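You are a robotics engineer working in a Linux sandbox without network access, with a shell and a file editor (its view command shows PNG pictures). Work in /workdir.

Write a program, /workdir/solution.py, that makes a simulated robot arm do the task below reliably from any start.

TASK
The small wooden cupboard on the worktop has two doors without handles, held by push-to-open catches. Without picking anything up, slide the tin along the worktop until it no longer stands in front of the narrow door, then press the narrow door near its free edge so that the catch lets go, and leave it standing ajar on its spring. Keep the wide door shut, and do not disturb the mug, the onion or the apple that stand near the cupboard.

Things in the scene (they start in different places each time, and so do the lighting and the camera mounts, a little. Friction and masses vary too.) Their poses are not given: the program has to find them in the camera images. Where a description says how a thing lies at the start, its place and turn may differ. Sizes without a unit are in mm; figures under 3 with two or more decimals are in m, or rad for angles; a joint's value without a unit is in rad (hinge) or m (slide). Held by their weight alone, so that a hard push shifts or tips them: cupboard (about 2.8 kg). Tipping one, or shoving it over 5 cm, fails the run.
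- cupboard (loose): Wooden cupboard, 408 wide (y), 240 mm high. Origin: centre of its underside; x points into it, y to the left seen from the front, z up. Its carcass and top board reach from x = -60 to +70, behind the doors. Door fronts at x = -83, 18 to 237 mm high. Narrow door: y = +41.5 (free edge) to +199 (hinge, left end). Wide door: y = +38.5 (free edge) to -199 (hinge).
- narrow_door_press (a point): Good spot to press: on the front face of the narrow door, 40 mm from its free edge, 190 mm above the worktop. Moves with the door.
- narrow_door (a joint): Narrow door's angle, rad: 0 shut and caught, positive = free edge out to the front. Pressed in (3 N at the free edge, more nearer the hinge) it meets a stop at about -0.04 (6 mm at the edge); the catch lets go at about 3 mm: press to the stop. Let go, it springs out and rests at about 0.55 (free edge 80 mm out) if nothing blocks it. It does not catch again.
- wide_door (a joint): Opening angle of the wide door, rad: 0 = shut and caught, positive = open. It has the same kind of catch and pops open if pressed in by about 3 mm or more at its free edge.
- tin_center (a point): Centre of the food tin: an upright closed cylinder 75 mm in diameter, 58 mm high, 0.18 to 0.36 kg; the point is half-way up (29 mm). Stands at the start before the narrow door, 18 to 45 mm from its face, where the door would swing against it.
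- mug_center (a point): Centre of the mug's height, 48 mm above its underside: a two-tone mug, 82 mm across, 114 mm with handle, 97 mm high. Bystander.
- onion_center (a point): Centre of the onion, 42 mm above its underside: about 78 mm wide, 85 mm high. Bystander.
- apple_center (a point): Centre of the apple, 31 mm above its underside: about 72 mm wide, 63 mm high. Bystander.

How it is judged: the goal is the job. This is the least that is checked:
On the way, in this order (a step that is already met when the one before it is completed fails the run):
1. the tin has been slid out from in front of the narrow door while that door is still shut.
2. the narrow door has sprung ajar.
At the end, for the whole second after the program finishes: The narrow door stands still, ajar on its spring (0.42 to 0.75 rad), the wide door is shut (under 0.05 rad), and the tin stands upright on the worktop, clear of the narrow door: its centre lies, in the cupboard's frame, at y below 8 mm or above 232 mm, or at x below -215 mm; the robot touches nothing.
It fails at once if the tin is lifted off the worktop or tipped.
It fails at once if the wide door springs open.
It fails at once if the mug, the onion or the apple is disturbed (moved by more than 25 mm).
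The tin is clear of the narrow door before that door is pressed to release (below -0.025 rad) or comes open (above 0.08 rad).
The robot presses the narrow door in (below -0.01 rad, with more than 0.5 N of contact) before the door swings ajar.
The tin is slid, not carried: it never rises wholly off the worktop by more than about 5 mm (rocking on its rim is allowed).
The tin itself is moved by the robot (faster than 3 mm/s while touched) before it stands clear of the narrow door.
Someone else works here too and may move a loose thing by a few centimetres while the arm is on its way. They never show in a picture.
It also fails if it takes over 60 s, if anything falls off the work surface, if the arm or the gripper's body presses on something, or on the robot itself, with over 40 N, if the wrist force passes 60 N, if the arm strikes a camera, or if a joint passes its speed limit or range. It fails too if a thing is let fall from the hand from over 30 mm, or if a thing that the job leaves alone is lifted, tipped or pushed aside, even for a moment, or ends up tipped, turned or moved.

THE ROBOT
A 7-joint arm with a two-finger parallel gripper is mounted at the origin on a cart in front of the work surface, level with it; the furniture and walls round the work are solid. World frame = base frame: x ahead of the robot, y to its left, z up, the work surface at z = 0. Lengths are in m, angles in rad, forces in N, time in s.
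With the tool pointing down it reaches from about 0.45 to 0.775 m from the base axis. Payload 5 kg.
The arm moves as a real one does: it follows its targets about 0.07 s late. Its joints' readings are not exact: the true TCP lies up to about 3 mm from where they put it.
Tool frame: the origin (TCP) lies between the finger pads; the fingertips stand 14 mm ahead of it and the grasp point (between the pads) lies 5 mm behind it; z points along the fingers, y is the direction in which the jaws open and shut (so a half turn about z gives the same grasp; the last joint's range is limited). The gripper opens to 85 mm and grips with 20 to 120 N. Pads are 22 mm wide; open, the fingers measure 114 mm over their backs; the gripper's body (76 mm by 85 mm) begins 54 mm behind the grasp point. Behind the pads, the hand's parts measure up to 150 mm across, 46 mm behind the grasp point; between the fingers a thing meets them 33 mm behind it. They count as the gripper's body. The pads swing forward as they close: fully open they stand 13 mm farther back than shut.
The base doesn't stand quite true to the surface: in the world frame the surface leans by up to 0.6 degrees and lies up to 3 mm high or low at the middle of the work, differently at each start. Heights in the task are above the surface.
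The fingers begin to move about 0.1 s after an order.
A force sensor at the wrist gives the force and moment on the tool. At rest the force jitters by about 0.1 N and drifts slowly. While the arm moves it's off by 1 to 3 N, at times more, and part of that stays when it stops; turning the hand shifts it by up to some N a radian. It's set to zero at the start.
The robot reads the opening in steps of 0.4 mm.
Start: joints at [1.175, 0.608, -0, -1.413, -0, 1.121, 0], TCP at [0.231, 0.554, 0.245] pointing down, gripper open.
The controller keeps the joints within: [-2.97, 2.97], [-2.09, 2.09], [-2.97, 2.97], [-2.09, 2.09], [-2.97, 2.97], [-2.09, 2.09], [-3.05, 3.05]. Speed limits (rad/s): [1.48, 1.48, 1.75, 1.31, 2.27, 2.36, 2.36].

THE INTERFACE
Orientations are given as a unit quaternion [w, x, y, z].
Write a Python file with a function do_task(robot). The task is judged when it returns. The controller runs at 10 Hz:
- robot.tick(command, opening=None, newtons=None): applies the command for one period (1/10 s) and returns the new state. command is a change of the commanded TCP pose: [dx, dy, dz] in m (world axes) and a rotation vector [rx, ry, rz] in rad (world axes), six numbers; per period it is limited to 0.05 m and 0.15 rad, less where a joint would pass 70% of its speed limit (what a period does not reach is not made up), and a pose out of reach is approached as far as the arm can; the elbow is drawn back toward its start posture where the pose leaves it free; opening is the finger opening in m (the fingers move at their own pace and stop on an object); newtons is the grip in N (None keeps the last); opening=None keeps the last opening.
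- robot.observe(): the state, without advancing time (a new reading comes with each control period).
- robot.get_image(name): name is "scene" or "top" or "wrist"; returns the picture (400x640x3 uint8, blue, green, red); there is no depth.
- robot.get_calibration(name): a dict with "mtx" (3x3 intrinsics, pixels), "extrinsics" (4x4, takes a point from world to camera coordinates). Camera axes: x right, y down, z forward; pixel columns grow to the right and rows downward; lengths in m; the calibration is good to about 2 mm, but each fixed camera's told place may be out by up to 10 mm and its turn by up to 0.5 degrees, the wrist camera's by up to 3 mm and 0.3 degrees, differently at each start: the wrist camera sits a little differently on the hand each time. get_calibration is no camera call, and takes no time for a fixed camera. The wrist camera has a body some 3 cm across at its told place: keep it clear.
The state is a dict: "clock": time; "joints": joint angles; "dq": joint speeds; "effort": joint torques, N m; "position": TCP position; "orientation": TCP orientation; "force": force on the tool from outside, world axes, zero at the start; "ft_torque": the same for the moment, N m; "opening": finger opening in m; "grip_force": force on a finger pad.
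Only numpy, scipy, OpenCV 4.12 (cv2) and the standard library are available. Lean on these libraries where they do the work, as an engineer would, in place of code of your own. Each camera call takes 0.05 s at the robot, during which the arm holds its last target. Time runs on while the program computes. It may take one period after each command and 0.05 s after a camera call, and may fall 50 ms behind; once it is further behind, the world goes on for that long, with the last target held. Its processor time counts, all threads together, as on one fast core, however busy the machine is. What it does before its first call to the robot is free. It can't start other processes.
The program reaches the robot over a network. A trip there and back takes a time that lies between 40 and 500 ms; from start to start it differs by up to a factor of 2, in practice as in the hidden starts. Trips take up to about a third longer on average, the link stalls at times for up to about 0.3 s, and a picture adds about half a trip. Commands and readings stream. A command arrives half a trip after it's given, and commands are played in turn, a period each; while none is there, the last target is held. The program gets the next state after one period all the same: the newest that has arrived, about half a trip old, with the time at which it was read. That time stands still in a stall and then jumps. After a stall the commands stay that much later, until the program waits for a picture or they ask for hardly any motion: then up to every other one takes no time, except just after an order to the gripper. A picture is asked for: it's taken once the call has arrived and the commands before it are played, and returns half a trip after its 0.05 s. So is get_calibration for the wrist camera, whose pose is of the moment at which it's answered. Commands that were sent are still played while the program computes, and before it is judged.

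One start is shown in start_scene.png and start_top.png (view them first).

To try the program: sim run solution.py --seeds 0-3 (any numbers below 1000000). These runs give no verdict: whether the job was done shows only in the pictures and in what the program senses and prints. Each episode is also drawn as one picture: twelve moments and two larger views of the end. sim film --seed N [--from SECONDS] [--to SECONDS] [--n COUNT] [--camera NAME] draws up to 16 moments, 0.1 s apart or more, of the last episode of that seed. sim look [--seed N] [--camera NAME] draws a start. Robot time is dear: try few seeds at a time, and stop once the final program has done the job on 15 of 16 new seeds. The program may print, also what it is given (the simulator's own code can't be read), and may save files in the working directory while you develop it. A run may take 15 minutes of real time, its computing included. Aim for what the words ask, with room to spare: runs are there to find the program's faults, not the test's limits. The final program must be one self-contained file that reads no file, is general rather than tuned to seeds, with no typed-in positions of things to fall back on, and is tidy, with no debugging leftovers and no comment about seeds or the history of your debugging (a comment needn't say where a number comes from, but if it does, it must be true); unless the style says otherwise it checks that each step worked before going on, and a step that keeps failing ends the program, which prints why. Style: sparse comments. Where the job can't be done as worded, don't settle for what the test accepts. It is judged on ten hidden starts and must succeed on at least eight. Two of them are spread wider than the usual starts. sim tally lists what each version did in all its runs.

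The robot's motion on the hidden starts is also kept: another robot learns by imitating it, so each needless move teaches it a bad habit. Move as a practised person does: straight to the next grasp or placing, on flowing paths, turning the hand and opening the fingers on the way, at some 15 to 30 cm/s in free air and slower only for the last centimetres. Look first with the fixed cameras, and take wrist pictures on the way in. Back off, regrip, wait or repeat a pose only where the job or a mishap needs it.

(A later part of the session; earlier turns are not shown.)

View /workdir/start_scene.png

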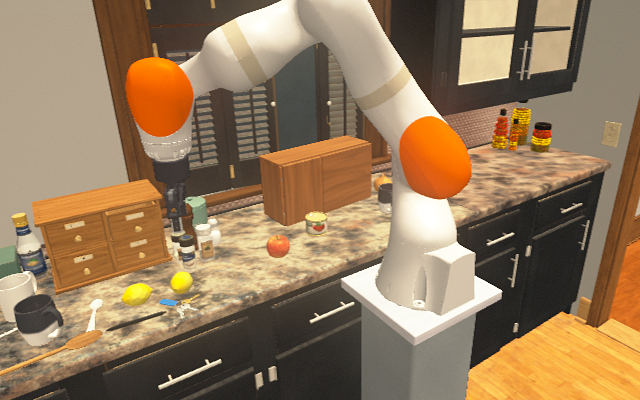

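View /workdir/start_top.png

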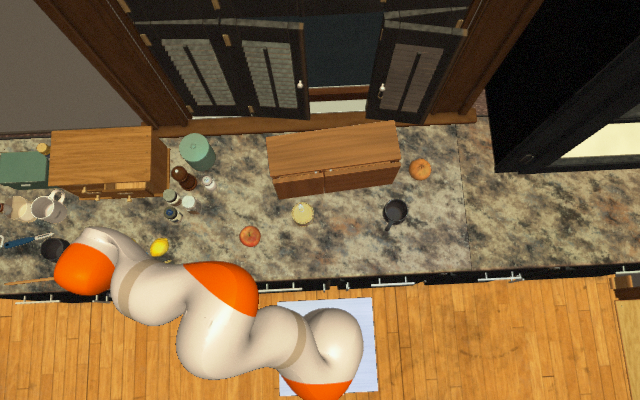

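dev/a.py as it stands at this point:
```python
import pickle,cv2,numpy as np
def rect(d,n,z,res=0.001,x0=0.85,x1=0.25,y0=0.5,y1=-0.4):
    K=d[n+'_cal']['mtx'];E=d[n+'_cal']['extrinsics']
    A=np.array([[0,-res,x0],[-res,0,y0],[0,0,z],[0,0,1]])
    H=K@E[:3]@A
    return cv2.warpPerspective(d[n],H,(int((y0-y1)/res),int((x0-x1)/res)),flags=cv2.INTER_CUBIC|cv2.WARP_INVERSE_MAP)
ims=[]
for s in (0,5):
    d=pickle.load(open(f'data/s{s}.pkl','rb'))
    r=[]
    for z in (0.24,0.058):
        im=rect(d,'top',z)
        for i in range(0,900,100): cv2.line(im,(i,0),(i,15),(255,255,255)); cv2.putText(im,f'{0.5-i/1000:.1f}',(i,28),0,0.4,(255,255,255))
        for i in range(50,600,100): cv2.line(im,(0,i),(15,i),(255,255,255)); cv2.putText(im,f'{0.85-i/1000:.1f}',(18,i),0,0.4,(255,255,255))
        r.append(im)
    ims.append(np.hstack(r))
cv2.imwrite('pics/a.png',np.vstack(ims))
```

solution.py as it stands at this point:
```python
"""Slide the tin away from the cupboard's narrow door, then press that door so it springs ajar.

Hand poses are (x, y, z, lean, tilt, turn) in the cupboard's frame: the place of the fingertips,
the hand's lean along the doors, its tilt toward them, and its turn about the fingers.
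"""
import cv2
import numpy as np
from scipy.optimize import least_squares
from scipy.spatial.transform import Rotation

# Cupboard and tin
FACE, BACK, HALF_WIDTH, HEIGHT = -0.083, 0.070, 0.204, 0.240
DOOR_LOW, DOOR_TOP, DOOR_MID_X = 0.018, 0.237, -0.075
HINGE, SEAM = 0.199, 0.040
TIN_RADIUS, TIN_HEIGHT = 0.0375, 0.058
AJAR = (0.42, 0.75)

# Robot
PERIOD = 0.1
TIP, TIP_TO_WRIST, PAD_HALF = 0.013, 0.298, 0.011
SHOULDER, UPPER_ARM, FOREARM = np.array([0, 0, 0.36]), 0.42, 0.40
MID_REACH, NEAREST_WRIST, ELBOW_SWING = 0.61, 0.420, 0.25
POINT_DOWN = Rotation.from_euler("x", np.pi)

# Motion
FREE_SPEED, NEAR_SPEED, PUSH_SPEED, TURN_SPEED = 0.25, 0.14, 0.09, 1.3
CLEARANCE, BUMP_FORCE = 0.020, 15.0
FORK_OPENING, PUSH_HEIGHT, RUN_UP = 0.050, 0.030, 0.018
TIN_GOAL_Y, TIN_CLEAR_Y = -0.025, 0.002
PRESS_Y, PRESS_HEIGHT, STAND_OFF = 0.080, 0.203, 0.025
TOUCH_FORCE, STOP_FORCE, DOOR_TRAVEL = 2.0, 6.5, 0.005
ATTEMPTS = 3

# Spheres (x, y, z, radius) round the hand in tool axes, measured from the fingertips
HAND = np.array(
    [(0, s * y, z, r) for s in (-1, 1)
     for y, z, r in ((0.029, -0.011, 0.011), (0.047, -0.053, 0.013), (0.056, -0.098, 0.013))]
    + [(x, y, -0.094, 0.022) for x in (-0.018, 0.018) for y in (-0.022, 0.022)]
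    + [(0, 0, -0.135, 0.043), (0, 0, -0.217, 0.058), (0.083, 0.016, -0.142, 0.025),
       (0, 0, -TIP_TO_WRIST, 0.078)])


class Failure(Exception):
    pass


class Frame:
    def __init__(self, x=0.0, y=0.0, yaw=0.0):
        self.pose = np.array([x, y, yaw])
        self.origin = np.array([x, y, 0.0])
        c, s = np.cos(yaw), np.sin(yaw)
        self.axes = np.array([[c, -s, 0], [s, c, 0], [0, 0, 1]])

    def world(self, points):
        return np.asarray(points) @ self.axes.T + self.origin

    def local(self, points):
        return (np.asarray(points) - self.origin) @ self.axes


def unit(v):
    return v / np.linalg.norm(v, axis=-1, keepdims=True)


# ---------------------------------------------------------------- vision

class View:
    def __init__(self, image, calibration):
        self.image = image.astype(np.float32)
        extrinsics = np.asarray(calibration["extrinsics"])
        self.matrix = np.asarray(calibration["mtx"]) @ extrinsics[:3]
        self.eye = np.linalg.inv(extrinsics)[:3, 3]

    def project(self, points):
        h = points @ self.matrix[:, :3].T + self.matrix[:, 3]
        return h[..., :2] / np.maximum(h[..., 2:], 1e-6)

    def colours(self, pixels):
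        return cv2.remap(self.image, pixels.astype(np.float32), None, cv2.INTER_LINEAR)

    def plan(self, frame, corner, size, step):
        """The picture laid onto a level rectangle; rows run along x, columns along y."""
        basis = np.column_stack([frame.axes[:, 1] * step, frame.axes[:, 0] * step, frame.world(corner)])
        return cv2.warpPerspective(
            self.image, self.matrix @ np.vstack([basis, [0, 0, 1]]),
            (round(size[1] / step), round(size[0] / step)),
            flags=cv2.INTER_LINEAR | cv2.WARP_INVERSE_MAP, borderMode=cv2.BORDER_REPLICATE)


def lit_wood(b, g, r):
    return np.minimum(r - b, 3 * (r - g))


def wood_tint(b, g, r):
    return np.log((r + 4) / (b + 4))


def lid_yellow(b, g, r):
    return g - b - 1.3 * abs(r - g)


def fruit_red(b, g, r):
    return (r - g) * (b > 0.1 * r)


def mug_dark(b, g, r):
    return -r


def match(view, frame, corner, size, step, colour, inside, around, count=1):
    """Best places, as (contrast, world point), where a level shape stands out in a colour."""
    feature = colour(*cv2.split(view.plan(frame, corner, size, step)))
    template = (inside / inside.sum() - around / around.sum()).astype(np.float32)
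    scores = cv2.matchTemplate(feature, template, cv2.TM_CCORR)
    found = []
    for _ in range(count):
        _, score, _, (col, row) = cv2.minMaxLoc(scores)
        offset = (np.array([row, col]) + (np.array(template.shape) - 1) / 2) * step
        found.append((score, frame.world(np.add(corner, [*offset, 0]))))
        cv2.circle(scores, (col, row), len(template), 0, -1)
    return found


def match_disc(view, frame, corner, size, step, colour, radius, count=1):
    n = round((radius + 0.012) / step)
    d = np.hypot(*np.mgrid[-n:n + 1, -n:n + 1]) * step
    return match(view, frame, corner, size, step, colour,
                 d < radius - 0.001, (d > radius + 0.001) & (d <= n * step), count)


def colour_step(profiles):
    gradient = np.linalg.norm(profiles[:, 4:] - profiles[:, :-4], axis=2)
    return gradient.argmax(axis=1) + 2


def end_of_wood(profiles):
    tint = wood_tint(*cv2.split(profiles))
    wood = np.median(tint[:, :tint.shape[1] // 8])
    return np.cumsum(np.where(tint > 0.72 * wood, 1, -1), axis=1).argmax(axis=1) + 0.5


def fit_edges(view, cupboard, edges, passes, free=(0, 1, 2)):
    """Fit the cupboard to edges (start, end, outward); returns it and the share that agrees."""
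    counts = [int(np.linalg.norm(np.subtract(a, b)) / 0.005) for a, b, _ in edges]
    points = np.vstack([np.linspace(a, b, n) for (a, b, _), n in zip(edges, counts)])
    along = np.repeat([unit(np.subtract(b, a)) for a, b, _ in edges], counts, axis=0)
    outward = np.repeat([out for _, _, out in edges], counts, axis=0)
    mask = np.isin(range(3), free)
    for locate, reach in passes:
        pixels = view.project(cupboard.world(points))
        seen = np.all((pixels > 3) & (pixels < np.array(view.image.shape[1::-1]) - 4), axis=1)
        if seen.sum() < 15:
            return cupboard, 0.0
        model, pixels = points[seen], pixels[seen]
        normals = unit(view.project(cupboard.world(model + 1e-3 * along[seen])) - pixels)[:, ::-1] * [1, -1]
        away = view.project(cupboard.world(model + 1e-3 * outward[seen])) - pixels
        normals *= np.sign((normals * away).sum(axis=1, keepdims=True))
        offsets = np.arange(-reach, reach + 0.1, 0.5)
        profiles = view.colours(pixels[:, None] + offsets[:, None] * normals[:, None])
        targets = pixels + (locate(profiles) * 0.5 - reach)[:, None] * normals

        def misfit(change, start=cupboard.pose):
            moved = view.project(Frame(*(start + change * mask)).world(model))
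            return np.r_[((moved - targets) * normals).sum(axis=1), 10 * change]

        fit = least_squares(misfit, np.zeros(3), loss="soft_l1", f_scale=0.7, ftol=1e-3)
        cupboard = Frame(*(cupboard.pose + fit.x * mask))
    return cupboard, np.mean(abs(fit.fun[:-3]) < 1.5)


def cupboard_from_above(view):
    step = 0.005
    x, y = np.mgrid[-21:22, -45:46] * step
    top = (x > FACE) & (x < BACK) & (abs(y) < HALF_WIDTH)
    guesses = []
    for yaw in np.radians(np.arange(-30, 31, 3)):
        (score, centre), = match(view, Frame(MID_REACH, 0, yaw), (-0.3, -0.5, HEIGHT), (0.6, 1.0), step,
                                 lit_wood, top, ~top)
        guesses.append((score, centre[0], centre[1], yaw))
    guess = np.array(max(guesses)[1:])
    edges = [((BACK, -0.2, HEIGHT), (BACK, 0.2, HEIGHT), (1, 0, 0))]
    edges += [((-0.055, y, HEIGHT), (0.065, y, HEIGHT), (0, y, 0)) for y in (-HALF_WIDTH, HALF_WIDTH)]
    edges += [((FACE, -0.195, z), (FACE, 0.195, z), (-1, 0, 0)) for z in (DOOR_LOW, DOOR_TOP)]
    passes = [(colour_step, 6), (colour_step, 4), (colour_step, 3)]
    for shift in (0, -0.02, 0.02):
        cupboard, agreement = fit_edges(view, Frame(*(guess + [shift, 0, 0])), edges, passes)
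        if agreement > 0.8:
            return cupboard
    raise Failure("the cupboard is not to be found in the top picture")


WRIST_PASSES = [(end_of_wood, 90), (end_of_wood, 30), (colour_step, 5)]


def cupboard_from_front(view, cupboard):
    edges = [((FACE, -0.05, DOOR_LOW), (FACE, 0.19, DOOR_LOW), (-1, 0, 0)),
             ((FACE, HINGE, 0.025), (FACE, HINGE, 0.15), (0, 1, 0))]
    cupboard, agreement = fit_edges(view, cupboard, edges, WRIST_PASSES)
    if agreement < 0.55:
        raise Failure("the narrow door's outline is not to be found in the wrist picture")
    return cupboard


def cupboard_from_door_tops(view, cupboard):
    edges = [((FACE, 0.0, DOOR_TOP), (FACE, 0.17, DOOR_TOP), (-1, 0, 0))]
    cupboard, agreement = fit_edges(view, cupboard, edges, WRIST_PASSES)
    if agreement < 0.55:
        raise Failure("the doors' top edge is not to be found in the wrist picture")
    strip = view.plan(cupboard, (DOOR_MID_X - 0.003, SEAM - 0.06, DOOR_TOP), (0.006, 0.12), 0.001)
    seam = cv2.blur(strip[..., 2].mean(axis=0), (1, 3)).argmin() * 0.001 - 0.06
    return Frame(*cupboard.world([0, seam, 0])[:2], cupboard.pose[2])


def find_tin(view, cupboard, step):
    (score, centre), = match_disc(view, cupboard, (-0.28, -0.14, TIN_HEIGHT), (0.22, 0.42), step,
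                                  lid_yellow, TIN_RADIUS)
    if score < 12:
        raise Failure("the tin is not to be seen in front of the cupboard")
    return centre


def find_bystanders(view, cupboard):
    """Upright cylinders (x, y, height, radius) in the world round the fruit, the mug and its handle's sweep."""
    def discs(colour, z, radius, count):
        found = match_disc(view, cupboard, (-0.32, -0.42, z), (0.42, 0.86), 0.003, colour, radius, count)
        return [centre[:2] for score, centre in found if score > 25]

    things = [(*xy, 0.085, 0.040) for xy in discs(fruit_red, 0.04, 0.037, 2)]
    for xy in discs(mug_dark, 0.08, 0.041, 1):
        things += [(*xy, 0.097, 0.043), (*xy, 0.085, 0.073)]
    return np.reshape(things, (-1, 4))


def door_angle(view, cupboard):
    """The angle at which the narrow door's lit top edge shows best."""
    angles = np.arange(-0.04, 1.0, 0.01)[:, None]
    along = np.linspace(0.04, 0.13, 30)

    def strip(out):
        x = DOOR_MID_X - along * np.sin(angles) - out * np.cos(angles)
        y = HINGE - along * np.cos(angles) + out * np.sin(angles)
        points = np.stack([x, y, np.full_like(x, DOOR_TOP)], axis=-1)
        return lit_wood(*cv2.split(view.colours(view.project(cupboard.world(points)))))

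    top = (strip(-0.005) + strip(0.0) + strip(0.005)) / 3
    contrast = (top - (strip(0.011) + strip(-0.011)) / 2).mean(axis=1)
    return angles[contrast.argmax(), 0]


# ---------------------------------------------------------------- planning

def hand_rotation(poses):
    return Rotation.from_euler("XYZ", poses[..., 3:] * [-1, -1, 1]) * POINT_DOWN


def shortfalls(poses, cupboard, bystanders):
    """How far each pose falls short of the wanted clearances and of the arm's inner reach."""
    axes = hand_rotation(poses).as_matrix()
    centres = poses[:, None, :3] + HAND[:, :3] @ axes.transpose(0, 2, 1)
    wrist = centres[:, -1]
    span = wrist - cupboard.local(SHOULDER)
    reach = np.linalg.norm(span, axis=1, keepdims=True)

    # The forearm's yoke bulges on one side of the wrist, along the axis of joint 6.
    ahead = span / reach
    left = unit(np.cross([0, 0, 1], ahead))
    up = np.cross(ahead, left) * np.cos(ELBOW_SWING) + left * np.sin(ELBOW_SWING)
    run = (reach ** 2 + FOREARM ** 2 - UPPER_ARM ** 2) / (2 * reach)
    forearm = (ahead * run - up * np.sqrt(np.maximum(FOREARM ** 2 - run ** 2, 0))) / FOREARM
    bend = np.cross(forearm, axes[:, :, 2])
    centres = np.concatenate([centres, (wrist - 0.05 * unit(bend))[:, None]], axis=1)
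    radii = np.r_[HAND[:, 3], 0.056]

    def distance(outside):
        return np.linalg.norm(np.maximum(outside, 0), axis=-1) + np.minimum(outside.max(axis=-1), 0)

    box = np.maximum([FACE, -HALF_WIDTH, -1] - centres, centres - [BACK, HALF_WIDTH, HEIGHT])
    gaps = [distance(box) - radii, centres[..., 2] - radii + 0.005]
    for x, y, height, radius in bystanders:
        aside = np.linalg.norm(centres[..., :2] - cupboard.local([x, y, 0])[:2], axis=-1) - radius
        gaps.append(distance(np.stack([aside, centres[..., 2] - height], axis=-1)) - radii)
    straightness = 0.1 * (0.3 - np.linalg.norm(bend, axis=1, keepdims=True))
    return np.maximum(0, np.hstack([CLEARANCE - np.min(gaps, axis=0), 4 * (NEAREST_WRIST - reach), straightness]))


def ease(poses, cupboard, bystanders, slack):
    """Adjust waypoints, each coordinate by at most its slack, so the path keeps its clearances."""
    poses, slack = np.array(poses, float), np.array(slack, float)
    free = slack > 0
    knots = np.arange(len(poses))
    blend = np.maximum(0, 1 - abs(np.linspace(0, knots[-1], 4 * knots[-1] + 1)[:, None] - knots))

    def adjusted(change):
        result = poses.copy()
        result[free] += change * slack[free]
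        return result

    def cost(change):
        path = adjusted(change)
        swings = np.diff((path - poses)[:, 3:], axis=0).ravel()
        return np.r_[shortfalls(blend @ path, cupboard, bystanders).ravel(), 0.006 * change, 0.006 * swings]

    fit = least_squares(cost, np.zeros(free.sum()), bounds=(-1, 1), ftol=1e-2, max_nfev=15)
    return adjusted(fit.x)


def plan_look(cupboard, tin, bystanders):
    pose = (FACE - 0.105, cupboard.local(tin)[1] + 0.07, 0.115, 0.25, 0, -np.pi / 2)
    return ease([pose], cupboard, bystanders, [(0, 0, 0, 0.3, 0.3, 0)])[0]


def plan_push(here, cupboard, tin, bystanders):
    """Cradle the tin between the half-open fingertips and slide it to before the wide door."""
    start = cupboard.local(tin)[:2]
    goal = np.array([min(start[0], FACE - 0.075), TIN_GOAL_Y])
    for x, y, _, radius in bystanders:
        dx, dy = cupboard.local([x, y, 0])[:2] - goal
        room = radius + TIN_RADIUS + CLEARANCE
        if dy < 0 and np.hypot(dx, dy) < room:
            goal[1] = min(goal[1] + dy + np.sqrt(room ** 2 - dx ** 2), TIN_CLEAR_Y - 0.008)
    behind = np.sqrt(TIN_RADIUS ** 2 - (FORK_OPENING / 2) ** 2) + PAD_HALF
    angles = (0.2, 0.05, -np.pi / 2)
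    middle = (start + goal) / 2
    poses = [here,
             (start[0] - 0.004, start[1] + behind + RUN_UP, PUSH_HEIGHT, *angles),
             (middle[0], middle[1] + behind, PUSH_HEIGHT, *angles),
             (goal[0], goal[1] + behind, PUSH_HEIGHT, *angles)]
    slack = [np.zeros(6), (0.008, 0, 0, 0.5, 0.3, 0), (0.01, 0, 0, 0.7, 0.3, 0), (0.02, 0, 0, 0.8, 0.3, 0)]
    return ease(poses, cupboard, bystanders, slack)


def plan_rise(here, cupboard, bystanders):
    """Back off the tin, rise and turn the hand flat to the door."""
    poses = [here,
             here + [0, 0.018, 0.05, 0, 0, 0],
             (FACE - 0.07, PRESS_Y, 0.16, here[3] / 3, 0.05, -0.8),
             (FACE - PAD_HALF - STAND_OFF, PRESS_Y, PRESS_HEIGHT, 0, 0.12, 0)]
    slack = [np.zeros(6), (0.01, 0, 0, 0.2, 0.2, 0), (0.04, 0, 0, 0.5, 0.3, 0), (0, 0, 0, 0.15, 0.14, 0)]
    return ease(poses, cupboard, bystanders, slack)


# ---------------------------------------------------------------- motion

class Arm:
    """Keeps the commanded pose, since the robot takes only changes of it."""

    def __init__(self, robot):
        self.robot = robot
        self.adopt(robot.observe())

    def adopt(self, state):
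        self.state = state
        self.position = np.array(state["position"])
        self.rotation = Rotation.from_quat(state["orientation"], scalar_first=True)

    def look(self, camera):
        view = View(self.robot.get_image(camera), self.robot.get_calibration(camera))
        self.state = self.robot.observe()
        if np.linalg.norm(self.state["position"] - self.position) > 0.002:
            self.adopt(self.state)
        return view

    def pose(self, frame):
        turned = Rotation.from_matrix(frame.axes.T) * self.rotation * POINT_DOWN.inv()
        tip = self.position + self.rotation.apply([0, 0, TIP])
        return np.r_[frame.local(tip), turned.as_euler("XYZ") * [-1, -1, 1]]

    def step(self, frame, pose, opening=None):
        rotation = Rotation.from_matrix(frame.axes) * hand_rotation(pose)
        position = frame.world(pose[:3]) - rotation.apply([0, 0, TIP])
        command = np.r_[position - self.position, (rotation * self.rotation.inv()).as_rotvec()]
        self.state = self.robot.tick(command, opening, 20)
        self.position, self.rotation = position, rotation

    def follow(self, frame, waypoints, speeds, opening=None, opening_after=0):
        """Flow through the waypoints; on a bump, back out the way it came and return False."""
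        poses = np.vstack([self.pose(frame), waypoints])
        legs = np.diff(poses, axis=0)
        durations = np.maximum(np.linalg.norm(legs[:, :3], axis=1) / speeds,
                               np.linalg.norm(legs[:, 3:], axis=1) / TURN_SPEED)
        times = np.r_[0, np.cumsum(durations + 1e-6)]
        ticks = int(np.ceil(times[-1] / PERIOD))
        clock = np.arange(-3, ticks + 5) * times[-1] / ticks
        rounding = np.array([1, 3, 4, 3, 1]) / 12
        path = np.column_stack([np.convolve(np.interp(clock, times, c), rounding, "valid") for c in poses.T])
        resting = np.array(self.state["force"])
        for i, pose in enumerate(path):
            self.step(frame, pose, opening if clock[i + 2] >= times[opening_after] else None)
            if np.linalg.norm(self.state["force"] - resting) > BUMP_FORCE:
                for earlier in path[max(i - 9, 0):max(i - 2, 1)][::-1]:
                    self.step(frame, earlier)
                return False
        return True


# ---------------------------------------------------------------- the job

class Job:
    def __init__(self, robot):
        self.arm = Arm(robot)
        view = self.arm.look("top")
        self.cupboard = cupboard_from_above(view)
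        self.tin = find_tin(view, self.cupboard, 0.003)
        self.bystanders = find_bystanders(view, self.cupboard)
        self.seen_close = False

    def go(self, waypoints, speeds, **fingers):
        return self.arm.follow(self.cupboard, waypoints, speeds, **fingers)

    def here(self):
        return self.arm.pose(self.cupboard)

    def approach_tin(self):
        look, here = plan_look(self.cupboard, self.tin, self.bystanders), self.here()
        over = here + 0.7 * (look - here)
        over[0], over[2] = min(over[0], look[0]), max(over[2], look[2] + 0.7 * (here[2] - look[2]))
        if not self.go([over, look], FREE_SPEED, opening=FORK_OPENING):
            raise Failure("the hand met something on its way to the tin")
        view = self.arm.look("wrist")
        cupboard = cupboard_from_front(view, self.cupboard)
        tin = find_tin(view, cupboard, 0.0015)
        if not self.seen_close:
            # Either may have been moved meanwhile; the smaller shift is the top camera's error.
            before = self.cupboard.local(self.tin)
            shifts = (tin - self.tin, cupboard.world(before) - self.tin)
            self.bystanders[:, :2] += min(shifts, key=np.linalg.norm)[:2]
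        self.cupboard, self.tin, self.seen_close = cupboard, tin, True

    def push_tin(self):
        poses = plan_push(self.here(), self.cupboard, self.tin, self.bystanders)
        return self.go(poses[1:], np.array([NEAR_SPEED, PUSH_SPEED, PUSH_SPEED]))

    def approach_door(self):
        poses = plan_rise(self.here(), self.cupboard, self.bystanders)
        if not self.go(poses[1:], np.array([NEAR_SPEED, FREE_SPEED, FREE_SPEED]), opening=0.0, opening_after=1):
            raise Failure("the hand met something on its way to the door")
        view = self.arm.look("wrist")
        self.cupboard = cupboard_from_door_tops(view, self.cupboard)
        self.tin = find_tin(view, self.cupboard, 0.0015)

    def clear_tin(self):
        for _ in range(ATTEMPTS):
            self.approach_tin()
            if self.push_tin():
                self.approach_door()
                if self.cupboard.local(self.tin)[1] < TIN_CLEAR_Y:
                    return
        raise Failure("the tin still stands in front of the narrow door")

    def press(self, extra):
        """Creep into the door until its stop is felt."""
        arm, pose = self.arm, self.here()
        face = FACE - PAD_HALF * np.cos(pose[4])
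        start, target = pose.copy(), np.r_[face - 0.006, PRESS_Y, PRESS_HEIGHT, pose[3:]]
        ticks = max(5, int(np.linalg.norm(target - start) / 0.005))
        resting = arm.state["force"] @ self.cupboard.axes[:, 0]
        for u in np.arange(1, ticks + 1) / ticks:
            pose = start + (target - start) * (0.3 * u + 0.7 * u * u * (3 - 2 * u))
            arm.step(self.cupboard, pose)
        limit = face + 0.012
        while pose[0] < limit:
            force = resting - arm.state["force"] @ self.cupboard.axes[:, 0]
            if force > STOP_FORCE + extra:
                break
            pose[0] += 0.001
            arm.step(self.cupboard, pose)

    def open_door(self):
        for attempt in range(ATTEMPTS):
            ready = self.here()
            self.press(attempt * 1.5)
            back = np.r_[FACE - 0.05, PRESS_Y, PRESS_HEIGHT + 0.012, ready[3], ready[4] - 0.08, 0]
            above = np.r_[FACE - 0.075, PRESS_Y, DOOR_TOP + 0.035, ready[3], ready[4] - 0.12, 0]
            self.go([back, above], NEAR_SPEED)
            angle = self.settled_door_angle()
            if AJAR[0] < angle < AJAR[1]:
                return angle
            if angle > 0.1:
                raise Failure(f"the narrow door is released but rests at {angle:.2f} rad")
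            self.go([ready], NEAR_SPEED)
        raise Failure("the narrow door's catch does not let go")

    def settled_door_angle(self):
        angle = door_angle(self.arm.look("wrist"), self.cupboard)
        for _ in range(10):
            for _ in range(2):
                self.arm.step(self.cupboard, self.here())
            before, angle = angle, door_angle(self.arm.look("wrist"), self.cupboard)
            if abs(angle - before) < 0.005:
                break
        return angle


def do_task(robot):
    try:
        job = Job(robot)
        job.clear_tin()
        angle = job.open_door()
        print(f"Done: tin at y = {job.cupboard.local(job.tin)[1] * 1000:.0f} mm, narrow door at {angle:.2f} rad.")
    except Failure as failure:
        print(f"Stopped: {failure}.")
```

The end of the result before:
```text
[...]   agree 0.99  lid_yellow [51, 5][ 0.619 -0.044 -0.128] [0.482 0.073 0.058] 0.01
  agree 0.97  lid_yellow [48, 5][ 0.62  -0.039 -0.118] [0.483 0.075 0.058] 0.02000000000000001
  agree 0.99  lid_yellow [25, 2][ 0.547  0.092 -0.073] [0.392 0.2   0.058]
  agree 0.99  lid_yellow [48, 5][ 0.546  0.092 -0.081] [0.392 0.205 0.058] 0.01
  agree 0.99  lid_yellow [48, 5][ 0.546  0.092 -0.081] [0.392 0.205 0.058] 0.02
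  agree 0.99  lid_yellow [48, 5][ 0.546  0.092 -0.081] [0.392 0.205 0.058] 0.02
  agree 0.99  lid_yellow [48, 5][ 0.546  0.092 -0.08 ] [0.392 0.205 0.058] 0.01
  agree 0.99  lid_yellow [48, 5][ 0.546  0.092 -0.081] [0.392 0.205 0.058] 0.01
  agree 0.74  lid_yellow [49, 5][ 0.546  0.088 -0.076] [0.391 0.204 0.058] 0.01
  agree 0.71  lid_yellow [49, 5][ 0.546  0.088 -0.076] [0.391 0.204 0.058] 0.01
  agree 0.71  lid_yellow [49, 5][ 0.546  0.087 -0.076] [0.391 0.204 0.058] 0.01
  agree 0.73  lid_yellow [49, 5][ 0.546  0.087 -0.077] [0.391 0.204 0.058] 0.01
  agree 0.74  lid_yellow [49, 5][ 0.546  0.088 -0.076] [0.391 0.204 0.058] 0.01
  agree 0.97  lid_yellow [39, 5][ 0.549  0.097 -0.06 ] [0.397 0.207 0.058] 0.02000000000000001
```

```bash
cd /workdir; cat > dev/d.py <<'E'
import sys,pickle,time;sys.path.insert(0,'.')
import solution as S
from solution import *
np.set_printoptions(precision=2,suppress=True,linewidth=220)
for name,ft in dict(r=lambda b,g,r:-r,lg=lambda b,g,r:-80*np.log(r+10),cl=lambda b,g,r:-np.clip(r,50,110),mx=lambda b,g,r:-np.minimum(cv2.dilate(r,np.ones((3,3))),130),rb=lambda b,g,r:-np.minimum(r,120)-abs(r-b)).items():
  o=[]
  for s in range(12):
    d=pickle.load(open(f'data/s{s}.pkl','rb'));v=View(d['top'],d['top_cal']);f=cupboard_from_above(v)
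    r=match_disc(v,f,(-.32,-.42,.08),(.42,.86),.003,ft,.041,2);o.append(f'{r[0][0]:.0f}/{r[1][0]:.0f}')
  print(name,*o)
def rep(P,f,B):
    k=np.arange(len(P));bl=np.maximum(0,1-abs(np.linspace(0,k[-1],8*k[-1]+1)[:,None]-k))
    s=shortfalls(bl@P,f,B);return f'clr {1000*(CLEARANCE-s[:,:-2].max()):.0f}(#{s[:,:-2].max(0).argmax()}) reach {1000*(NEAREST_WRIST-s[:,-2].max()/4):.0f} bend {.3-10*s[:,-1].max():.2f}'
for cx in (.52,.54,.57,.62):
 for cy in (-.11,0,.1):
  for yaw,tx,ty in ((-.16,-.139,.13),(.16,-.139,.09),(.16,-.165,.13)):
    f=Frame(cx,cy,yaw);tin=f.world([tx,ty,.058]);m=f.world([-.19,.29,0])[:2]
    B=np.array([(*m,.097,.043),(*m,.085,.073),(*f.world([-.19,-.16,0])[:2],.085,.04)])
    t=time.process_time();L=plan_look(f,tin,B);P=plan_push(L,f,tin,B);t1=time.process_time();R=plan_rise(P[-1],f,B);t2=time.process_time()
    print(cx,cy,yaw,tx,ty,'|',rep(P,f,B),P[:,3],P[:,4],f'{t1-t:.2f}|',rep(R,f,B),R[1:,3],R[1:,4],f'{t2-t1:.2f}')
E
python3 dev/d.py
```

```text
r 64/42 71/47 71/41 71/43 70/39 57/44 54/32 69/43 69/40 48/40 60/29 65/45
lg 50/25 61/36 60/27 58/32 60/26 50/34 46/26 58/34 56/28 46/31 42/18 56/29
cl 37/13 45/27 40/19 41/24 42/18 41/26 40/27 45/28 41/22 32/29 33/6 39/24
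mx 55/21 59/33 57/26 52/31 58/27 53/32 55/30 57/33 56/29 50/37 42/13 58/30
rb 76/34 84/51 73/33 77/43 63/41 62/61 54/36 71/42 64/56 51/47 56/32 76/40
0.52 -0.11 -0.16 -0.139 0.13 | clr -3(#14) reach 419 bend 0.30 [0.25 0.16 0.65 0.72] [ 0.    0.06  0.13 -0.01] 0.06| clr -3(#14) reach 419 bend 0.30 [0.74 0.45 0.02] [-0.03 -0.04  0.06] 0.02
0.52 -0.11 0.16 -0.139 0.09 | clr -36(#11) reach 404 bend 0.30 [ 0.55  0.65 -0.42 -0.41] [-0.3  -0.24 -0.14  0.13] 0.05| clr 14(#12) reach 419 bend 0.30 [-0.5  -0.25 -0.05] [ 0.04 -0.18  0.  ] 0.04
0.52 -0.11 0.16 -0.165 0.13 | clr -29(#11) reach 405 bend 0.30 [ 0.48  0.48 -0.31 -0.45] [-0.3  -0.25 -0.25  0.12] 0.05| clr 9(#12) reach 419 bend 0.30 [-0.53 -0.2  -0.05] [-0.01 -0.18  0.  ] 0.03
0.52 0 -0.16 -0.139 0.13 | clr 11(#3) reach 420 bend 0.30 [0.25 0.04 0.38 0.56] [0.   0.18 0.19 0.09] 0.04| clr 19(#2) reach 420 bend 0.30 [0.58 0.24 0.  ] [0.11 0.04 0.11] 0.03
0.52 0 0.16 -0.139 0.09 | clr -24(#13) reach 413 bend 0.30 [0.35 0.47 0.88 0.45] [-0.18 -0.01  0.04 -0.25] 0.05| clr -23(#13) reach 417 bend 0.30 [0.25 0.56 0.01] [-0.32 -0.24 -0.01] 0.03
0.52 0 0.16 -0.165 0.13 | clr -24(#13) reach 414 bend 0.30 [0.33 0.22 0.73 0.46] [-0.12 -0.16 -0.05 -0.25] 0.03| clr -24(#13) reach 417 bend 0.30 [0.26 0.52 0.01] [-0.33 -0.25 -0.01] 0.03
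0.52 0.1 -0.16 -0.139 0.13 | clr 12(#3) reach 420 bend 0.28 [ 0.25 -0.09  0.15  0.3 ] [0.   0.21 0.19 0.1 ] 0.03| clr 20(#2) reach 420 bend 0.30 [0.3 0.1 0. ] [0.12 0.06 0.12] 0.02
0.52 0.1 0.16 -0.139 0.09 | clr 12(#2) reach 420 bend 0.30 [0.25 0.3  0.48 0.6 ] [0.   0.15 0.08 0.02] 0.05| clr 12(#2) reach 420 bend 0.30 [0.7  0.34 0.02] [0.05 0.   0.09] 0.03
0.52 0.1 0.16 -0.165 0.13 | clr 13(#3) reach 420 bend 0.30 [0.25 0.02 0.45 0.62] [ 0.   -0.02  0.06  0.01] 0.04| clr 13(#14) reach 420 bend 0.30 [0.67 0.33 0.02] [0.01 0.   0.09] 0.03
0.54 -0.11 -0.16 -0.139 0.13 | clr 9(#2) reach 419 bend 0.30 [0.25 0.11 0.55 0.61] [0.   0.1  0.14 0.01] 0.04| clr 16(#14) reach 420 bend 0.30 [ 0.65  0.33 -0.  ] [0.01 0.01 0.13] 0.03
0.54 -0.11 0.16 -0.139 0.09 | clr -24(#11) reach 408 bend 0.30 [ 0.55  0.57 -0.41 -0.33] [-0.26 -0.2  -0.08  0.12] 0.05| clr 19(#12) reach 419 bend 0.30 [-0.39 -0.29 -0.03] [ 0.07 -0.03  0.07] 0.03
0.54 -0.11 0.16 -0.165 0.13 | clr -20(#11) reach 411 bend 0.30 [ 0.37  0.37 -0.27 -0.34] [-0.26 -0.25 -0.18  0.1 ] 0.04| clr 18(#12) reach 420 bend 0.30 [-0.39 -0.27 -0.03] [ 0.04 -0.02  0.06] 0.03
0.54 0 -0.16 -0.139 0.13 | clr 12(#3) reach 420 bend 0.27 [ 0.25 -0.04  0.29  0.43] [0.   0.19 0.17 0.06] 0.04| clr 19(#2) reach 420 bend 0.30 [0.44 0.14 0.  ] [0.08 0.07 0.12] 0.01
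0.54 0 0.16 -0.139 0.09 | clr -11(#13) reach 415 bend 0.30 [0.33 0.43 0.86 0.45] [-0.13  0.02  0.08 -0.19] 0.05| clr -11(#13) reach 419 bend 0.30 [0.46 0.44 0.01] [-0.23 -0.17  0.06] 0.02
0.54 0 0.16 -0.165 0.13 | clr -8(#13) reach 415 bend 0.30 [0.29 0.16 0.66 0.38] [-0.08 -0.13 -0.05 -0.22] 0.04| clr -8(#13) reach 418 bend 0.30 [ 0.19  0.22 -0.02] [-0.28 -0.2   0.06] 0.03
0.54 0.1 -0.16 -0.139 0.13 | clr 12(#3) reach 420 bend 0.28 [ 0.25 -0.1   0.15  0.23] [0.   0.22 0.18 0.11] 0.04| clr 20(#2) reach 420 bend 0.30 [ 0.23  0.08 -0.  ] [0.13 0.06 0.12] 0.01
0.54 0.1 0.16 -0.139 0.09 | clr 15(#7) reach 420 bend 0.30 [0.25 0.28 0.48 0.53] [0.   0.2  0.14 0.04] 0.04| clr 16(#2) reach 420 bend 0.30 [0.6  0.26 0.  ] [0.06 0.03 0.12] 0.03
0.54 0.1 0.16 -0.165 0.13 | clr 13(#3) reach 420 bend 0.30 [ 0.25 -0.03  0.34  0.53] [0.   0.02 0.06 0.02] 0.04| clr 19(#2) reach 420 bend 0.30 [0.56 0.25 0.  ] [0.03 0.03 0.12] 0.04
0.57 -0.11 -0.16 -0.139 0.13 | clr 11(#3) reach 420 bend 0.28 [0.25 0.03 0.35 0.42] [0.   0.18 0.16 0.05] 0.04| clr 17(#2) reach 420 bend 0.30 [0.46 0.16 0.  ] [0.07 0.06 0.12] 0.03
0.57 -0.11 0.16 -0.139 0.09 | clr -9(#2) reach 415 bend 0.30 [ 0.36 -0.12 -0.44 -0.09] [-0.19 -0.07  0.15  0.06] 0.05| clr 19(#2) reach 420 bend 0.30 [-0.14 -0.15 -0.  ] [0.04 0.02 0.12] 0.02
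0.57 -0.11 0.16 -0.165 0.13 | clr -2(#11) reach 417 bend 0.30 [ 0.38  0.15 -0.45 -0.12] [-0.16 -0.18 -0.05  0.07] 0.05| clr 19(#2) reach 420 bend 0.30 [-0.16 -0.14 -0.  ] [0.04 0.02 0.12] 0.02
0.57 0 -0.16 -0.139 0.13 | clr 12(#3) reach 420 bend 0.27 [ 0.25 -0.1   0.15  0.28] [0.   0.21 0.18 0.09] 0.02| clr 20(#2) reach 420 bend 0.30 [0.29 0.1  0.  ] [0.1  0.07 0.12] 0.02
0.57 0 0.16 -0.139 0.09 | clr 8(#2) reach 419 bend 0.30 [0.28 0.38 0.68 0.57] [-0.05  0.09  0.1  -0.03] 0.05| clr 9(#13) reach 419 bend 0.30 [0.7  0.37 0.  ] [-0.03 -0.04  0.12] 0.02
0.57 0 0.16 -0.165 0.13 | clr 13(#3) reach 419 bend 0.30 [0.25 0.06 0.45 0.33] [-0.   -0.08 -0.05 -0.13] 0.05| clr 15(#11) reach 420 bend 0.30 [0.36 0.16 0.  ] [-0.15 -0.05  0.12] 0.03
0.57 0.1 -0.16 -0.139 0.13 | clr 12(#3) reach 420 bend 0.29 [ 0.25 -0.13  0.11  0.16] [0.   0.22 0.2  0.11] 0.03| clr 20(#2) reach 420 bend 0.30 [0.16 0.05 0.  ] [0.13 0.06 0.12] 0.01
0.57 0.1 0.16 -0.139 0.09 | clr 18(#1) reach 420 bend 0.30 [0.25 0.22 0.39 0.41] [0.   0.24 0.19 0.07] 0.04| clr 20(#2) reach 420 bend 0.30 [0.42 0.14 0.  ] [0.08 0.07 0.12] 0.02
0.57 0.1 0.16 -0.165 0.13 | clr 13(#3) reach 420 bend 0.30 [0.25 0.03 0.17 0.3 ] [0.   0.01 0.07 0.03] 0.02| clr 18(#2) reach 420 bend 0.30 [0.33 0.1  0.  ] [0.03 0.07 0.12] 0.02
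0.62 -0.11 -0.16 -0.139 0.13 | clr 12(#3) reach 420 bend 0.30 [ 0.25 -0.16  0.05  0.14] [0.   0.24 0.18 0.12] 0.03| clr 20(#2) reach 420 bend 0.30 [ 0.14  0.05 -0.  ] [0.13 0.06 0.12] 0.01
0.62 -0.11 0.16 -0.139 0.09 | clr 6(#2) reach 419 bend 0.29 [ 0.25  0.19 -0.09  0.43] [-0.03  0.07  0.13  0.02] 0.06| clr 20(#2) reach 420 bend 0.30 [ 0.43  0.14 -0.  ] [0.03 0.07 0.12] 0.03
0.62 -0.11 0.16 -0.165 0.13 | clr 13(#3) reach 420 bend 0.30 [ 0.25 -0.02  0.08  0.15] [-0.02 -0.03  0.07  0.06] 0.04| clr 20(#2) reach 420 bend 0.30 [ 0.15  0.05 -0.  ] [0.08 0.06 0.12] 0.01
0.62 0 -0.16 -0.139 0.13 | clr 12(#3) reach 420 bend 0.29 [ 0.25 -0.15  0.1   0.16] [0.   0.24 0.2  0.11] 0.02| clr 20(#2) reach 420 bend 0.30 [ 0.16  0.05 -0.  ] [0.13 0.06 0.12] 0.01
0.62 0 0.16 -0.139 0.09 | clr 18(#7) reach 420 bend 0.28 [0.25 0.25 0.42 0.35] [0.   0.19 0.18 0.1 ] 0.03| clr 20(#2) reach 420 bend 0.30 [0.35 0.12 0.  ] [0.11 0.07 0.12] 0.02
0.62 0 0.16 -0.165 0.13 | clr 13(#3) reach 420 bend 0.30 [ 0.25 -0.1   0.12  0.17] [0.   0.06 0.07 0.06] 0.03| clr 20(#2) reach 420 bend 0.30 [0.17 0.06 0.  ] [0.08 0.06 0.12] 0.01
0.62 0.1 -0.16 -0.139 0.13 | clr 12(#3) reach 420 bend 0.30 [ 0.25 -0.16  0.1   0.16] [0.   0.25 0.2  0.11] 0.03| clr 20(#2) reach 420 bend 0.30 [ 0.16  0.05 -0.  ] [0.13 0.06 0.12] 0.01
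0.62 0.1 0.16 -0.139 0.09 | clr 19(#1) reach 420 bend 0.30 [0.25 0.21 0.22 0.21] [0.   0.27 0.2  0.11] 0.03| clr 20(#2) reach 420 bend 0.30 [ 0.21  0.07 -0.  ] [0.13 0.06 0.12] 0.01
0.62 0.1 0.16 -0.165 0.13 | clr 13(#3) reach 420 bend 0.30 [ 0.25 -0.1   0.12  0.17] [0.   0.06 0.07 0.06] 0.03| clr 20(#2) reach 420 bend 0.30 [0.17 0.06 0.  ] [0.08 0.06 0.12] 0.01
```

```bash
cd /workdir; mkdir -p looks; time (for s in $(seq 100 179); do p=$(sim look --seed $s --camera top | sed 's/picture: //'); mv $p looks/t$s.png; done); ls looks | wc -l
cat > dev/e.py <<'E'
import sys,pickle,glob;sys.path.insert(0,'.')
import solution as S
from solution import *
np.set_printoptions(precision=3,suppress=True,linewidth=220)
d=pickle.load(open('data/s5.pkl','rb'));K=d['top_cal']['mtx'];E=d['top_cal']['extrinsics']
sift=cv2.SIFT_create(contrastThreshold=.01)
def feats(im): return sift.detectAndCompute(cv2.resize(cv2.cvtColor(im,cv2.COLOR_BGR2GRAY),None,fx=2,fy=2),None)
k0,d0=feats(d['top']);uv=(np.array([k.pt for k in k0])-.5)/2
H=np.linalg.inv(K@E[:3][:,[0,1,3]]);w=np.c_[uv,np.ones(len(uv))]@H.T;w=w[:,:2]/w[:,2:]
ok=(w[:,0]>.27)&(w[:,0]<.74);W=np.c_[w[ok],np.zeros(ok.sum())];d0=d0[ok]
out=[]
for fn in sorted(glob.glob('looks/t*.png')):
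    im=cv2.imread(fn);k1,d1=feats(im)
    m=[a for a,b in cv2.BFMatcher().knnMatch(d0,d1,2) if a.distance<.75*b.distance]
    _,r,t,inl=cv2.solvePnPRansac(W[[a.queryIdx for a in m]],(np.array([k1[a.trainIdx].pt for a in m])-.5)/2,K,None,cv2.Rodrigues(E[:3,:3])[0],E[:3,3:].copy(),True,reprojectionError=.8)
    X=np.eye(4);X[:3,:3]=cv2.Rodrigues(r)[0];X[:3,3]=t.ravel()
    out.append((fn,im,dict(mtx=K,extrinsics=X)))
pickle.dump(out,open('data/looks.pkl','wb'))
E
python3 dev/e.py
sed -i 's/^def mug_dark(b, g, r):/def mug_dark(b, g, r):/; s/^    return -r$/    return -80 * np.log(cv2.dilate(r, np.ones((3, 3))) + 10)/' solution.py
cat > dev/f.py <<'E'
import sys,pickle,glob;sys.path.insert(0,'.')
import solution as S
from solution import *
np.set_printoptions(precision=3,suppress=True,linewidth=220)
def rep(P,f,B):
    k=np.arange(len(P));bl=np.maximum(0,1-abs(np.linspace(0,k[-1],8*k[-1]+1)[:,None]-k))
    s=shortfalls(bl@P,f,B);return f'clr {1000*(CLEARANCE-s[:,:-2].max()):.0f}(#{s[:,:-2].max(0).argmax()}) r {1000*(NEAREST_WRIST-s[:,-2].max()/4):.0f}'
A=[]
for fn,im,c in pickle.load(open('data/looks.pkl','rb')):
    v=View(im,c)
    try: f=cupboard_from_above(v);tin=find_tin(v,f,.003);B=find_bystanders(v,f)
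    except Failure as e: print(fn,e);continue
    L=plan_look(f,tin,B);P=plan_push(L,f,tin,B);R=plan_rise(P[-1],f,B)
    print(fn[7:10],f.pose,f.local(tin)[:2],'r',np.hypot(*tin[:2]).round(3),*[f.local([*x[:2],0])[:2].round(2) for x in B[:3]],rep(P,f,B),P[:,3].round(2),rep(R,f,B))
    A.append([*f.pose,*f.local(tin)[:2],*tin[:2]])
A=np.array(A);print(A.min(0),A.max(0))
E
python3 dev/f.py
```

```text
80
100 [ 0.522 -0.004 -0.144] [-0.139  0.112] r 0.42 [-0.19  0.31] [-0.19 -0.18] [-0.01 -0.28] clr 19(#1) r 420 [0.25 0.18 0.42 0.57] clr 20(#2) r 420
101 [0.613 0.042 0.019] [-0.157  0.13 ] r 0.484 [-0.2   0.29] [-0.18 -0.18] [-0.04 -0.31] clr 20(#2) r 420 [0.25 0.2  0.2  0.2 ] clr 20(#2) r 420
looks/t102.png the cupboard is not to be found in the top picture
103 [ 0.573 -0.001  0.1  ] [-0.145  0.082] r 0.426 [-0.19 -0.17] [-0.2   0.32] [-0.04 -0.32] clr 16(#2) r 420 [0.25 0.46 0.54 0.53] clr 17(#2) r 420
looks/t104.png the cupboard is not to be found in the top picture
105 [ 0.57  -0.011  0.069] [-0.139  0.1  ] r 0.431 [-0.04 -0.29] [-0.18  0.31] [-0.2  -0.18] clr 19(#1) r 420 [0.25 0.43 0.64 0.61] clr 19(#2) r 420
106 [ 0.611 -0.08  -0.021] [-0.142  0.085] r 0.471 [-0.02 -0.3 ] [-0.2  -0.19] [-0.17  0.3 ] clr 19(#1) r 420 [0.25 0.28 0.34 0.3 ] clr 20(#2) r 420
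looks/t107.png the cupboard is not to be found in the top picture
108 [ 0.567  0.047 -0.054] [-0.157  0.079] r 0.436 [-0.2  -0.17] [-0.04 -0.3 ] [-0.22  0.28] clr 19(#2) r 420 [0.25 0.2  0.21 0.33] clr 19(#2) r 420
109 [ 0.553  0.097 -0.058] [-0.151  0.088] r 0.451 [-0.2  -0.16] [-0.19  0.3 ] [-0.02 -0.31] clr 20(#2) r 420 [0.25 0.2  0.21 0.26] clr 20(#2) r 420
110 [ 0.598 -0.083 -0.006] [-0.16   0.127] r 0.441 [-0.22  0.31] [-0.21 -0.17] [-0.04 -0.28] clr 19(#2) r 420 [0.25 0.22 0.33 0.38] clr 19(#2) r 420
111 [0.581 0.002 0.04 ] [-0.145  0.082] r 0.439 [-0.04 -0.29] [-0.21 -0.18] [-0.22  0.29] clr 18(#2) r 420 [0.25 0.31 0.48 0.47] clr 18(#2) r 420
112 [ 0.585  0.001 -0.154] [-0.16   0.103] r 0.46 [-0.2  -0.17] [-0.18  0.31] [-0.03 -0.3 ] clr 20(#2) r 420 [0.25 0.2  0.2  0.2 ] clr 20(#2) r 420
113 [ 0.587 -0.066  0.019] [-0.157  0.133] r 0.432 [-0.01 -0.29] [-0.21 -0.17] [-0.22  0.28] clr -0(#3) r 419 [ 0.25 -0.23  0.48  0.52] clr 18(#2) r 420
looks/t114.png the cupboard is not to be found in the top picture
115 [0.585 0.012 0.086] [-0.163  0.082] r 0.423 [-0.21  0.29] [-0.02 -0.29] [-0.21 -0.16] clr 20(#2) r 420 [0.25 0.22 0.32 0.37] clr 19(#2) r 420
looks/t116.png the cupboard is not to be found in the top picture
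117 [ 0.566 -0.041 -0.051] [-0.151  0.094] r 0.425 [-0.21 -0.18] [-0.22  0.31] [-0.03 -0.29] clr 20(#2) r 420 [0.25 0.24 0.45 0.53] clr 19(#2) r 420
118 [ 0.514  0.11  -0.093] [-0.151  0.079] r 0.422 [-0.19  0.3 ] [-0.19 -0.16] [-0.02 -0.3 ] clr 18(#2) r 420 [0.25 0.21 0.24 0.34] clr 18(#2) r 420
119 [ 0.535  0.05  -0.113] [-0.148  0.076] r 0.422 [-0.05 -0.3 ] [-0.22  0.31] [-0.18 -0.16] clr 18(#2) r 420 [0.25 0.21 0.27 0.38] clr 18(#2) r 420
120 [ 0.606 -0.077  0.037] [-0.151  0.109] r 0.452 [-0.21  0.29] [-0.03 -0.31] [-0.2  -0.17] clr 19(#2) r 420 [0.25 0.23 0.39 0.44] clr 20(#2) r 420
121 [ 0.603 -0.001  0.016] [-0.148  0.124] r 0.469 [-0.2  -0.19] [-0.02 -0.3 ] [-0.18  0.28] clr 14(#3) r 420 [ 0.25 -0.09  0.19  0.26] clr 20(#2) r 420
122 [ 0.568 -0.018 -0.096] [-0.148  0.106] r 0.443 [-0.04 -0.29] [-0.2   0.29] [-0.19 -0.18] clr 18(#2) r 420 [0.25 0.22 0.32 0.41] clr 18(#2) r 420
123 [ 0.607 -0.122 -0.106] [-0.16   0.124] r 0.462 [-0.19 -0.16] [-0.19  0.29] [-0.01 -0.29] clr 20(#2) r 420 [0.25 0.2  0.2  0.2 ] clr 20(#2) r 420
124 [ 0.613 -0.034  0.061] [-0.148  0.13 ] r 0.466 [-0.02 -0.29] [-0.18  0.29] [-0.2  -0.16] clr 19(#2) r 420 [0.25 0.22 0.26 0.26] clr 20(#2) r 420
125 [ 0.6   -0.069 -0.102] [-0.16   0.121] r 0.458 [-0.21  0.31] [-0.04 -0.31] [-0.2 -0.2] clr 20(#2) r 420 [0.25 0.2  0.2  0.22] clr 20(#2) r 420
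126 [0.577 0.113 0.132] [-0.163  0.082] r 0.44 [-0.05 -0.29] [-0.2  -0.18] [-0.22  0.32] clr 20(#2) r 420 [0.25 0.2  0.21 0.24] clr 20(#2) r 420
127 [0.575 0.024 0.114] [-0.157  0.109] r 0.422 [-0.21 -0.19] [-0.03 -0.3 ] [-0.18  0.32] clr 19(#2) r 420 [0.25 0.25 0.47 0.54] clr 19(#2) r 420
128 [ 0.583  0.049 -0.039] [-0.163  0.109] r 0.455 [-0.2  -0.18] [-0.19  0.31] [-0.02 -0.3 ] clr 20(#2) r 420 [0.25 0.2  0.2  0.2 ] clr 20(#2) r 420
looks/t129.png the cupboard is not to be found in the top picture
130 [ 0.566 -0.092 -0.036] [-0.148  0.103] r 0.422 [-0.19 -0.19] [-0.19  0.29] [-0.03 -0.31] clr 15(#2) r 420 [0.25 0.38 0.53 0.57] clr 17(#2) r 420
131 [ 0.55   0.022 -0.114] [-0.163  0.133] r 0.439 [-0.19 -0.16] [-0.19  0.29] [-0.01 -0.32] clr 18(#2) r 420 [0.25 0.2  0.18 0.35] clr 18(#2) r 420
132 [ 0.59  -0.059  0.102] [-0.145  0.112] r 0.436 [-0.22  0.32] [-0.18 -0.18] [ 0.  -0.3] clr 19(#13) r 420 [0.25 0.55 0.7  0.59] clr 19(#13) r 420
133 [ 0.584 -0.025  0.016] [-0.151  0.091] r 0.436 [-0.2  -0.17] [-0.22  0.31] [-0.02 -0.31] clr 18(#2) r 420 [0.25 0.24 0.45 0.47] clr 18(#2) r 420
looks/t134.png the cupboard is not to be found in the top picture
135 [ 0.601 -0.152  0.133] [-0.163  0.088] r 0.437 [-0.18 -0.17] [-0.22  0.32] [-0.   -0.28] clr 17(#2) r 420 [ 0.18 -0.1  -0.03  0.11] clr 20(#2) r 420
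136 [ 0.602 -0.134 -0.046] [-0.145  0.106] r 0.462 [-0.21  0.3 ] [-0.01 -0.3 ] [-0.2  -0.15] clr 19(#2) r 420 [0.25 0.26 0.4  0.4 ] clr 20(#2) r 420
137 [ 0.582 -0.06   0.025] [-0.154  0.103] r 0.427 [-0.19  0.3 ] [-0.02 -0.3 ] [-0.2  -0.19] clr 20(#2) r 420 [0.25 0.27 0.55 0.63] clr 19(#2) r 420
138 [ 0.586 -0.123  0.12 ] [-0.145  0.109] r 0.431 [-0.04 -0.29] [-0.21  0.3 ] [-0.22 -0.16] clr 3(#2) r 417 [ 0.28  0.34  0.07 -0.07] clr 20(#2) r 420
139 [ 0.546  0.047 -0.133] [-0.142  0.079] r 0.44 [-0.22  0.32] [-0.19 -0.17] [-0.02 -0.27] clr 19(#1) r 420 [0.25 0.21 0.27 0.36] clr 20(#2) r 420
140 [ 0.563  0.03  -0.092] [-0.148  0.106] r 0.451 [-0.22  0.3 ] [-0.2  -0.16] [-0.05 -0.32] clr 19(#2) r 420 [0.25 0.2  0.22 0.32] clr 19(#2) r 420
looks/t141.png the cupboard is not to be found in the top picture
142 [ 0.582 -0.104  0.128] [-0.148  0.13 ] r 0.419 [-0.22  0.31] [-0.01 -0.3 ] [-0.19 -0.18] clr 6(#2) r 418 [ 0.28  0.43  0.2  -0.37] clr 18(#12) r 420
looks/t143.png the cupboard is not to be found in the top picture
looks/t144.png the cupboard is not to be found in the top picture
looks/t145.png the cupboard is not to be found in the top picture
146 [ 0.574  0.044 -0.059] [-0.142  0.085] r 0.458 [-0.22  0.3 ] [-0.21 -0.19] [-0.03 -0.29] clr 19(#1) r 420 [0.25 0.2  0.23 0.3 ] clr 20(#2) r 420
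looks/t147.png the cupboard is not to be found in the top picture
148 [ 0.604 -0.096  0.028] [-0.16  0.13] r 0.442 [-0.19  0.3 ] [-0.  -0.3] [-0.18 -0.17] clr 19(#2) r 420 [0.25 0.2  0.27 0.27] clr 19(#2) r 420
149 [ 0.593 -0.137  0.057] [-0.154  0.088] r 0.438 [-0.18  0.31] [-0.01 -0.29] [-0.19 -0.16] clr 14(#2) r 419 [ 0.27  0.4   0.16 -0.09] clr 20(#2) r 420
150 [ 0.549  0.002 -0.057] [-0.148  0.118] r 0.427 [-0.18  0.31] [-0.2  -0.18] [-0.04 -0.31] clr 18(#2) r 420 [0.25 0.23 0.4  0.52] clr 18(#2) r 420
151 [0.569 0.006 0.046] [-0.154  0.103] r 0.423 [-0.02 -0.29] [-0.18 -0.17] [-0.18 -0.17] clr 20(#2) r 420 [0.25 0.24 0.46 0.54] clr 19(#2) r 420
152 [ 0.582 -0.002  0.006] [-0.151  0.124] r 0.447 [-0.19  0.32] [-0.2  -0.17] [-0.01 -0.3 ] clr 20(#2) r 420 [0.25 0.22 0.29 0.4 ] clr 20(#2) r 420
looks/t153.png the cupboard is not to be found in the top picture
154 [ 0.524  0.091 -0.099] [-0.142  0.082] r 0.433 [-0.19  0.3 ] [-0.18 -0.18] [-0.  -0.3] clr 19(#1) r 420 [0.25 0.22 0.25 0.35] clr 19(#2) r 420
looks/t155.png the cupboard is not to be found in the top picture
156 [ 0.546 -0.007 -0.138] [-0.157  0.121] r 0.429 [-0.22  0.32] [-0.03 -0.3 ] [-0.22 -0.19] clr 15(#2) r 420 [0.25 0.21 0.29 0.39] clr 15(#2) r 420
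looks/t157.png the cupboard is not to be found in the top picture
looks/t158.png the cupboard is not to be found in the top picture
159 [ 0.551  0.043 -0.071] [-0.142  0.097] r 0.442 [-0.21 -0.18] [-0.02 -0.29] [-0.21  0.31] clr 19(#1) r 420 [0.25 0.21 0.29 0.4 ] clr 20(#2) r 420
160 [0.587 0.084 0.034] [-0.151  0.097] r 0.467 [-0.2  -0.18] [-0.   -0.31] [-0.21  0.32] clr 20(#2) r 420 [0.25 0.2  0.2  0.2 ] clr 20(#2) r 420
161 [ 0.57  -0.043 -0.082] [-0.151  0.085] r 0.43 [-0.2  -0.17] [-0.01 -0.31] [-0.19  0.29] clr 15(#2) r 420 [0.25 0.22 0.34 0.4 ] clr 15(#2) r 420
162 [ 0.598 -0.126  0.077] [-0.166  0.109] r 0.425 [-0.03 -0.3 ] [-0.19 -0.17] [-0.21  0.31] clr 19(#2) r 420 [0.26 0.26 0.2  0.15] clr 20(#2) r 420
163 [ 0.594 -0.078  0.074] [-0.16   0.103] r 0.427 [-0.04 -0.29] [-0.2  0.3] [-0.18 -0.17] clr 19(#2) r 420 [0.25 0.34 0.44 0.52] clr 19(#2) r 420
164 [ 0.542  0.037 -0.11 ] [-0.163  0.133] r 0.437 [-0.23  0.32] [-0.21 -0.19] [-0.02 -0.29] clr 19(#2) r 420 [0.25 0.2  0.24 0.38] clr 19(#2) r 420
165 [0.565 0.057 0.124] [-0.142  0.082] r 0.431 [-0.18 -0.16] [-0.26  0.39] [-0.01 -0.3 ] clr 19(#2) r 420 [0.25 0.31 0.51 0.5 ] clr 19(#2) r 420
166 [ 0.587 -0.075 -0.087] [-0.142  0.115] r 0.458 [-0.2   0.31] [-0.2  -0.16] [-0.04 -0.29] clr 19(#1) r 420 [0.25 0.23 0.37 0.43] clr 20(#2) r 420
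167 [ 0.527  0.043 -0.109] [-0.148  0.1  ] r 0.421 [-0.03 -0.3 ] [-0.2   0.29] [-0.2  -0.19] clr 15(#2) r 420 [0.25 0.22 0.34 0.41] clr 15(#2) r 420
168 [ 0.596 -0.056  0.08 ] [-0.151  0.094] r 0.439 [-0.21 -0.18] [-0.22  0.29] [-0.04 -0.29] clr 14(#2) r 419 [0.25 0.29 0.41 0.33] clr 15(#2) r 420
169 [ 0.587 -0.065  0.05 ] [-0.16   0.088] r 0.423 [-0.2  0.3] [-0.01 -0.29] [-0.2  -0.18] clr 19(#2) r 420 [0.25 0.3  0.5  0.62] clr 19(#2) r 420
170 [0.587 0.003 0.13 ] [-0.157  0.133] r 0.43 [-0.03 -0.3 ] [-0.22  0.3 ] [-0.18 -0.17] clr 20(#2) r 420 [0.25 0.24 0.44 0.6 ] clr 19(#2) r 420
171 [ 0.558  0.085 -0.076] [-0.142  0.106] r 0.47 [-0.02 -0.29] [-0.2  0.3] [-0.18 -0.19] clr 19(#1) r 420 [0.25 0.19 0.29 0.26] clr 20(#2) r 420
172 [ 0.567 -0.085 -0.072] [-0.154  0.097] r 0.421 [-0.19  0.3 ] [-0.21 -0.17] [-0.03 -0.28] clr 17(#2) r 420 [0.25 0.26 0.46 0.49] clr 17(#2) r 420
looks/t173.png the cupboard is not to be found in the top picture
174 [ 0.59  -0.038 -0.03 ] [-0.16   0.109] r 0.44 [-0.05 -0.3 ] [-0.19 -0.17] [-0.2  0.3] clr 20(#2) r 420 [0.25 0.21 0.24 0.36] clr 20(#2) r 420
175 [ 0.588 -0.142 -0.145] [-0.163  0.094] r 0.441 [-0.2  -0.18] [-0.18  0.32] [-0.04 -0.3 ] clr 20(#2) r 420 [0.25 0.2  0.21 0.22] clr 19(#2) r 420
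176 [ 0.584 -0.021  0.102] [-0.145  0.097] r 0.434 [-0.2  -0.17] [-0.21  0.29] [-0.02 -0.31] clr 20(#2) r 420 [0.25 0.43 0.64 0.62] clr 19(#2) r 420
looks/t177.png the cupboard is not to be found in the top picture
178 [ 0.611 -0.144  0.069] [-0.157  0.109] r 0.449 [-0.21  0.32] [-0.21 -0.18] [-0.   -0.29] clr 18(#2) r 420 [0.25 0.24 0.12 0.14] clr 20(#2) r 420
179 [ 0.61  -0.043 -0.118] [-0.148  0.085] r 0.477 [-0.2  0.3] [-0.2  -0.16] [-0.04 -0.28] clr 20(#2) r 420 [0.25 0.2  0.2  0.2 ] clr 20(#2) r 420
[ 0.514 -0.152 -0.154 -0.166  0.076  0.371 -0.086] [ 0.613  0.113  0.133 -0.139  0.133  0.473  0.202]

real	4m17.882s
user	0m3.170s
sys	0m0.943s
```

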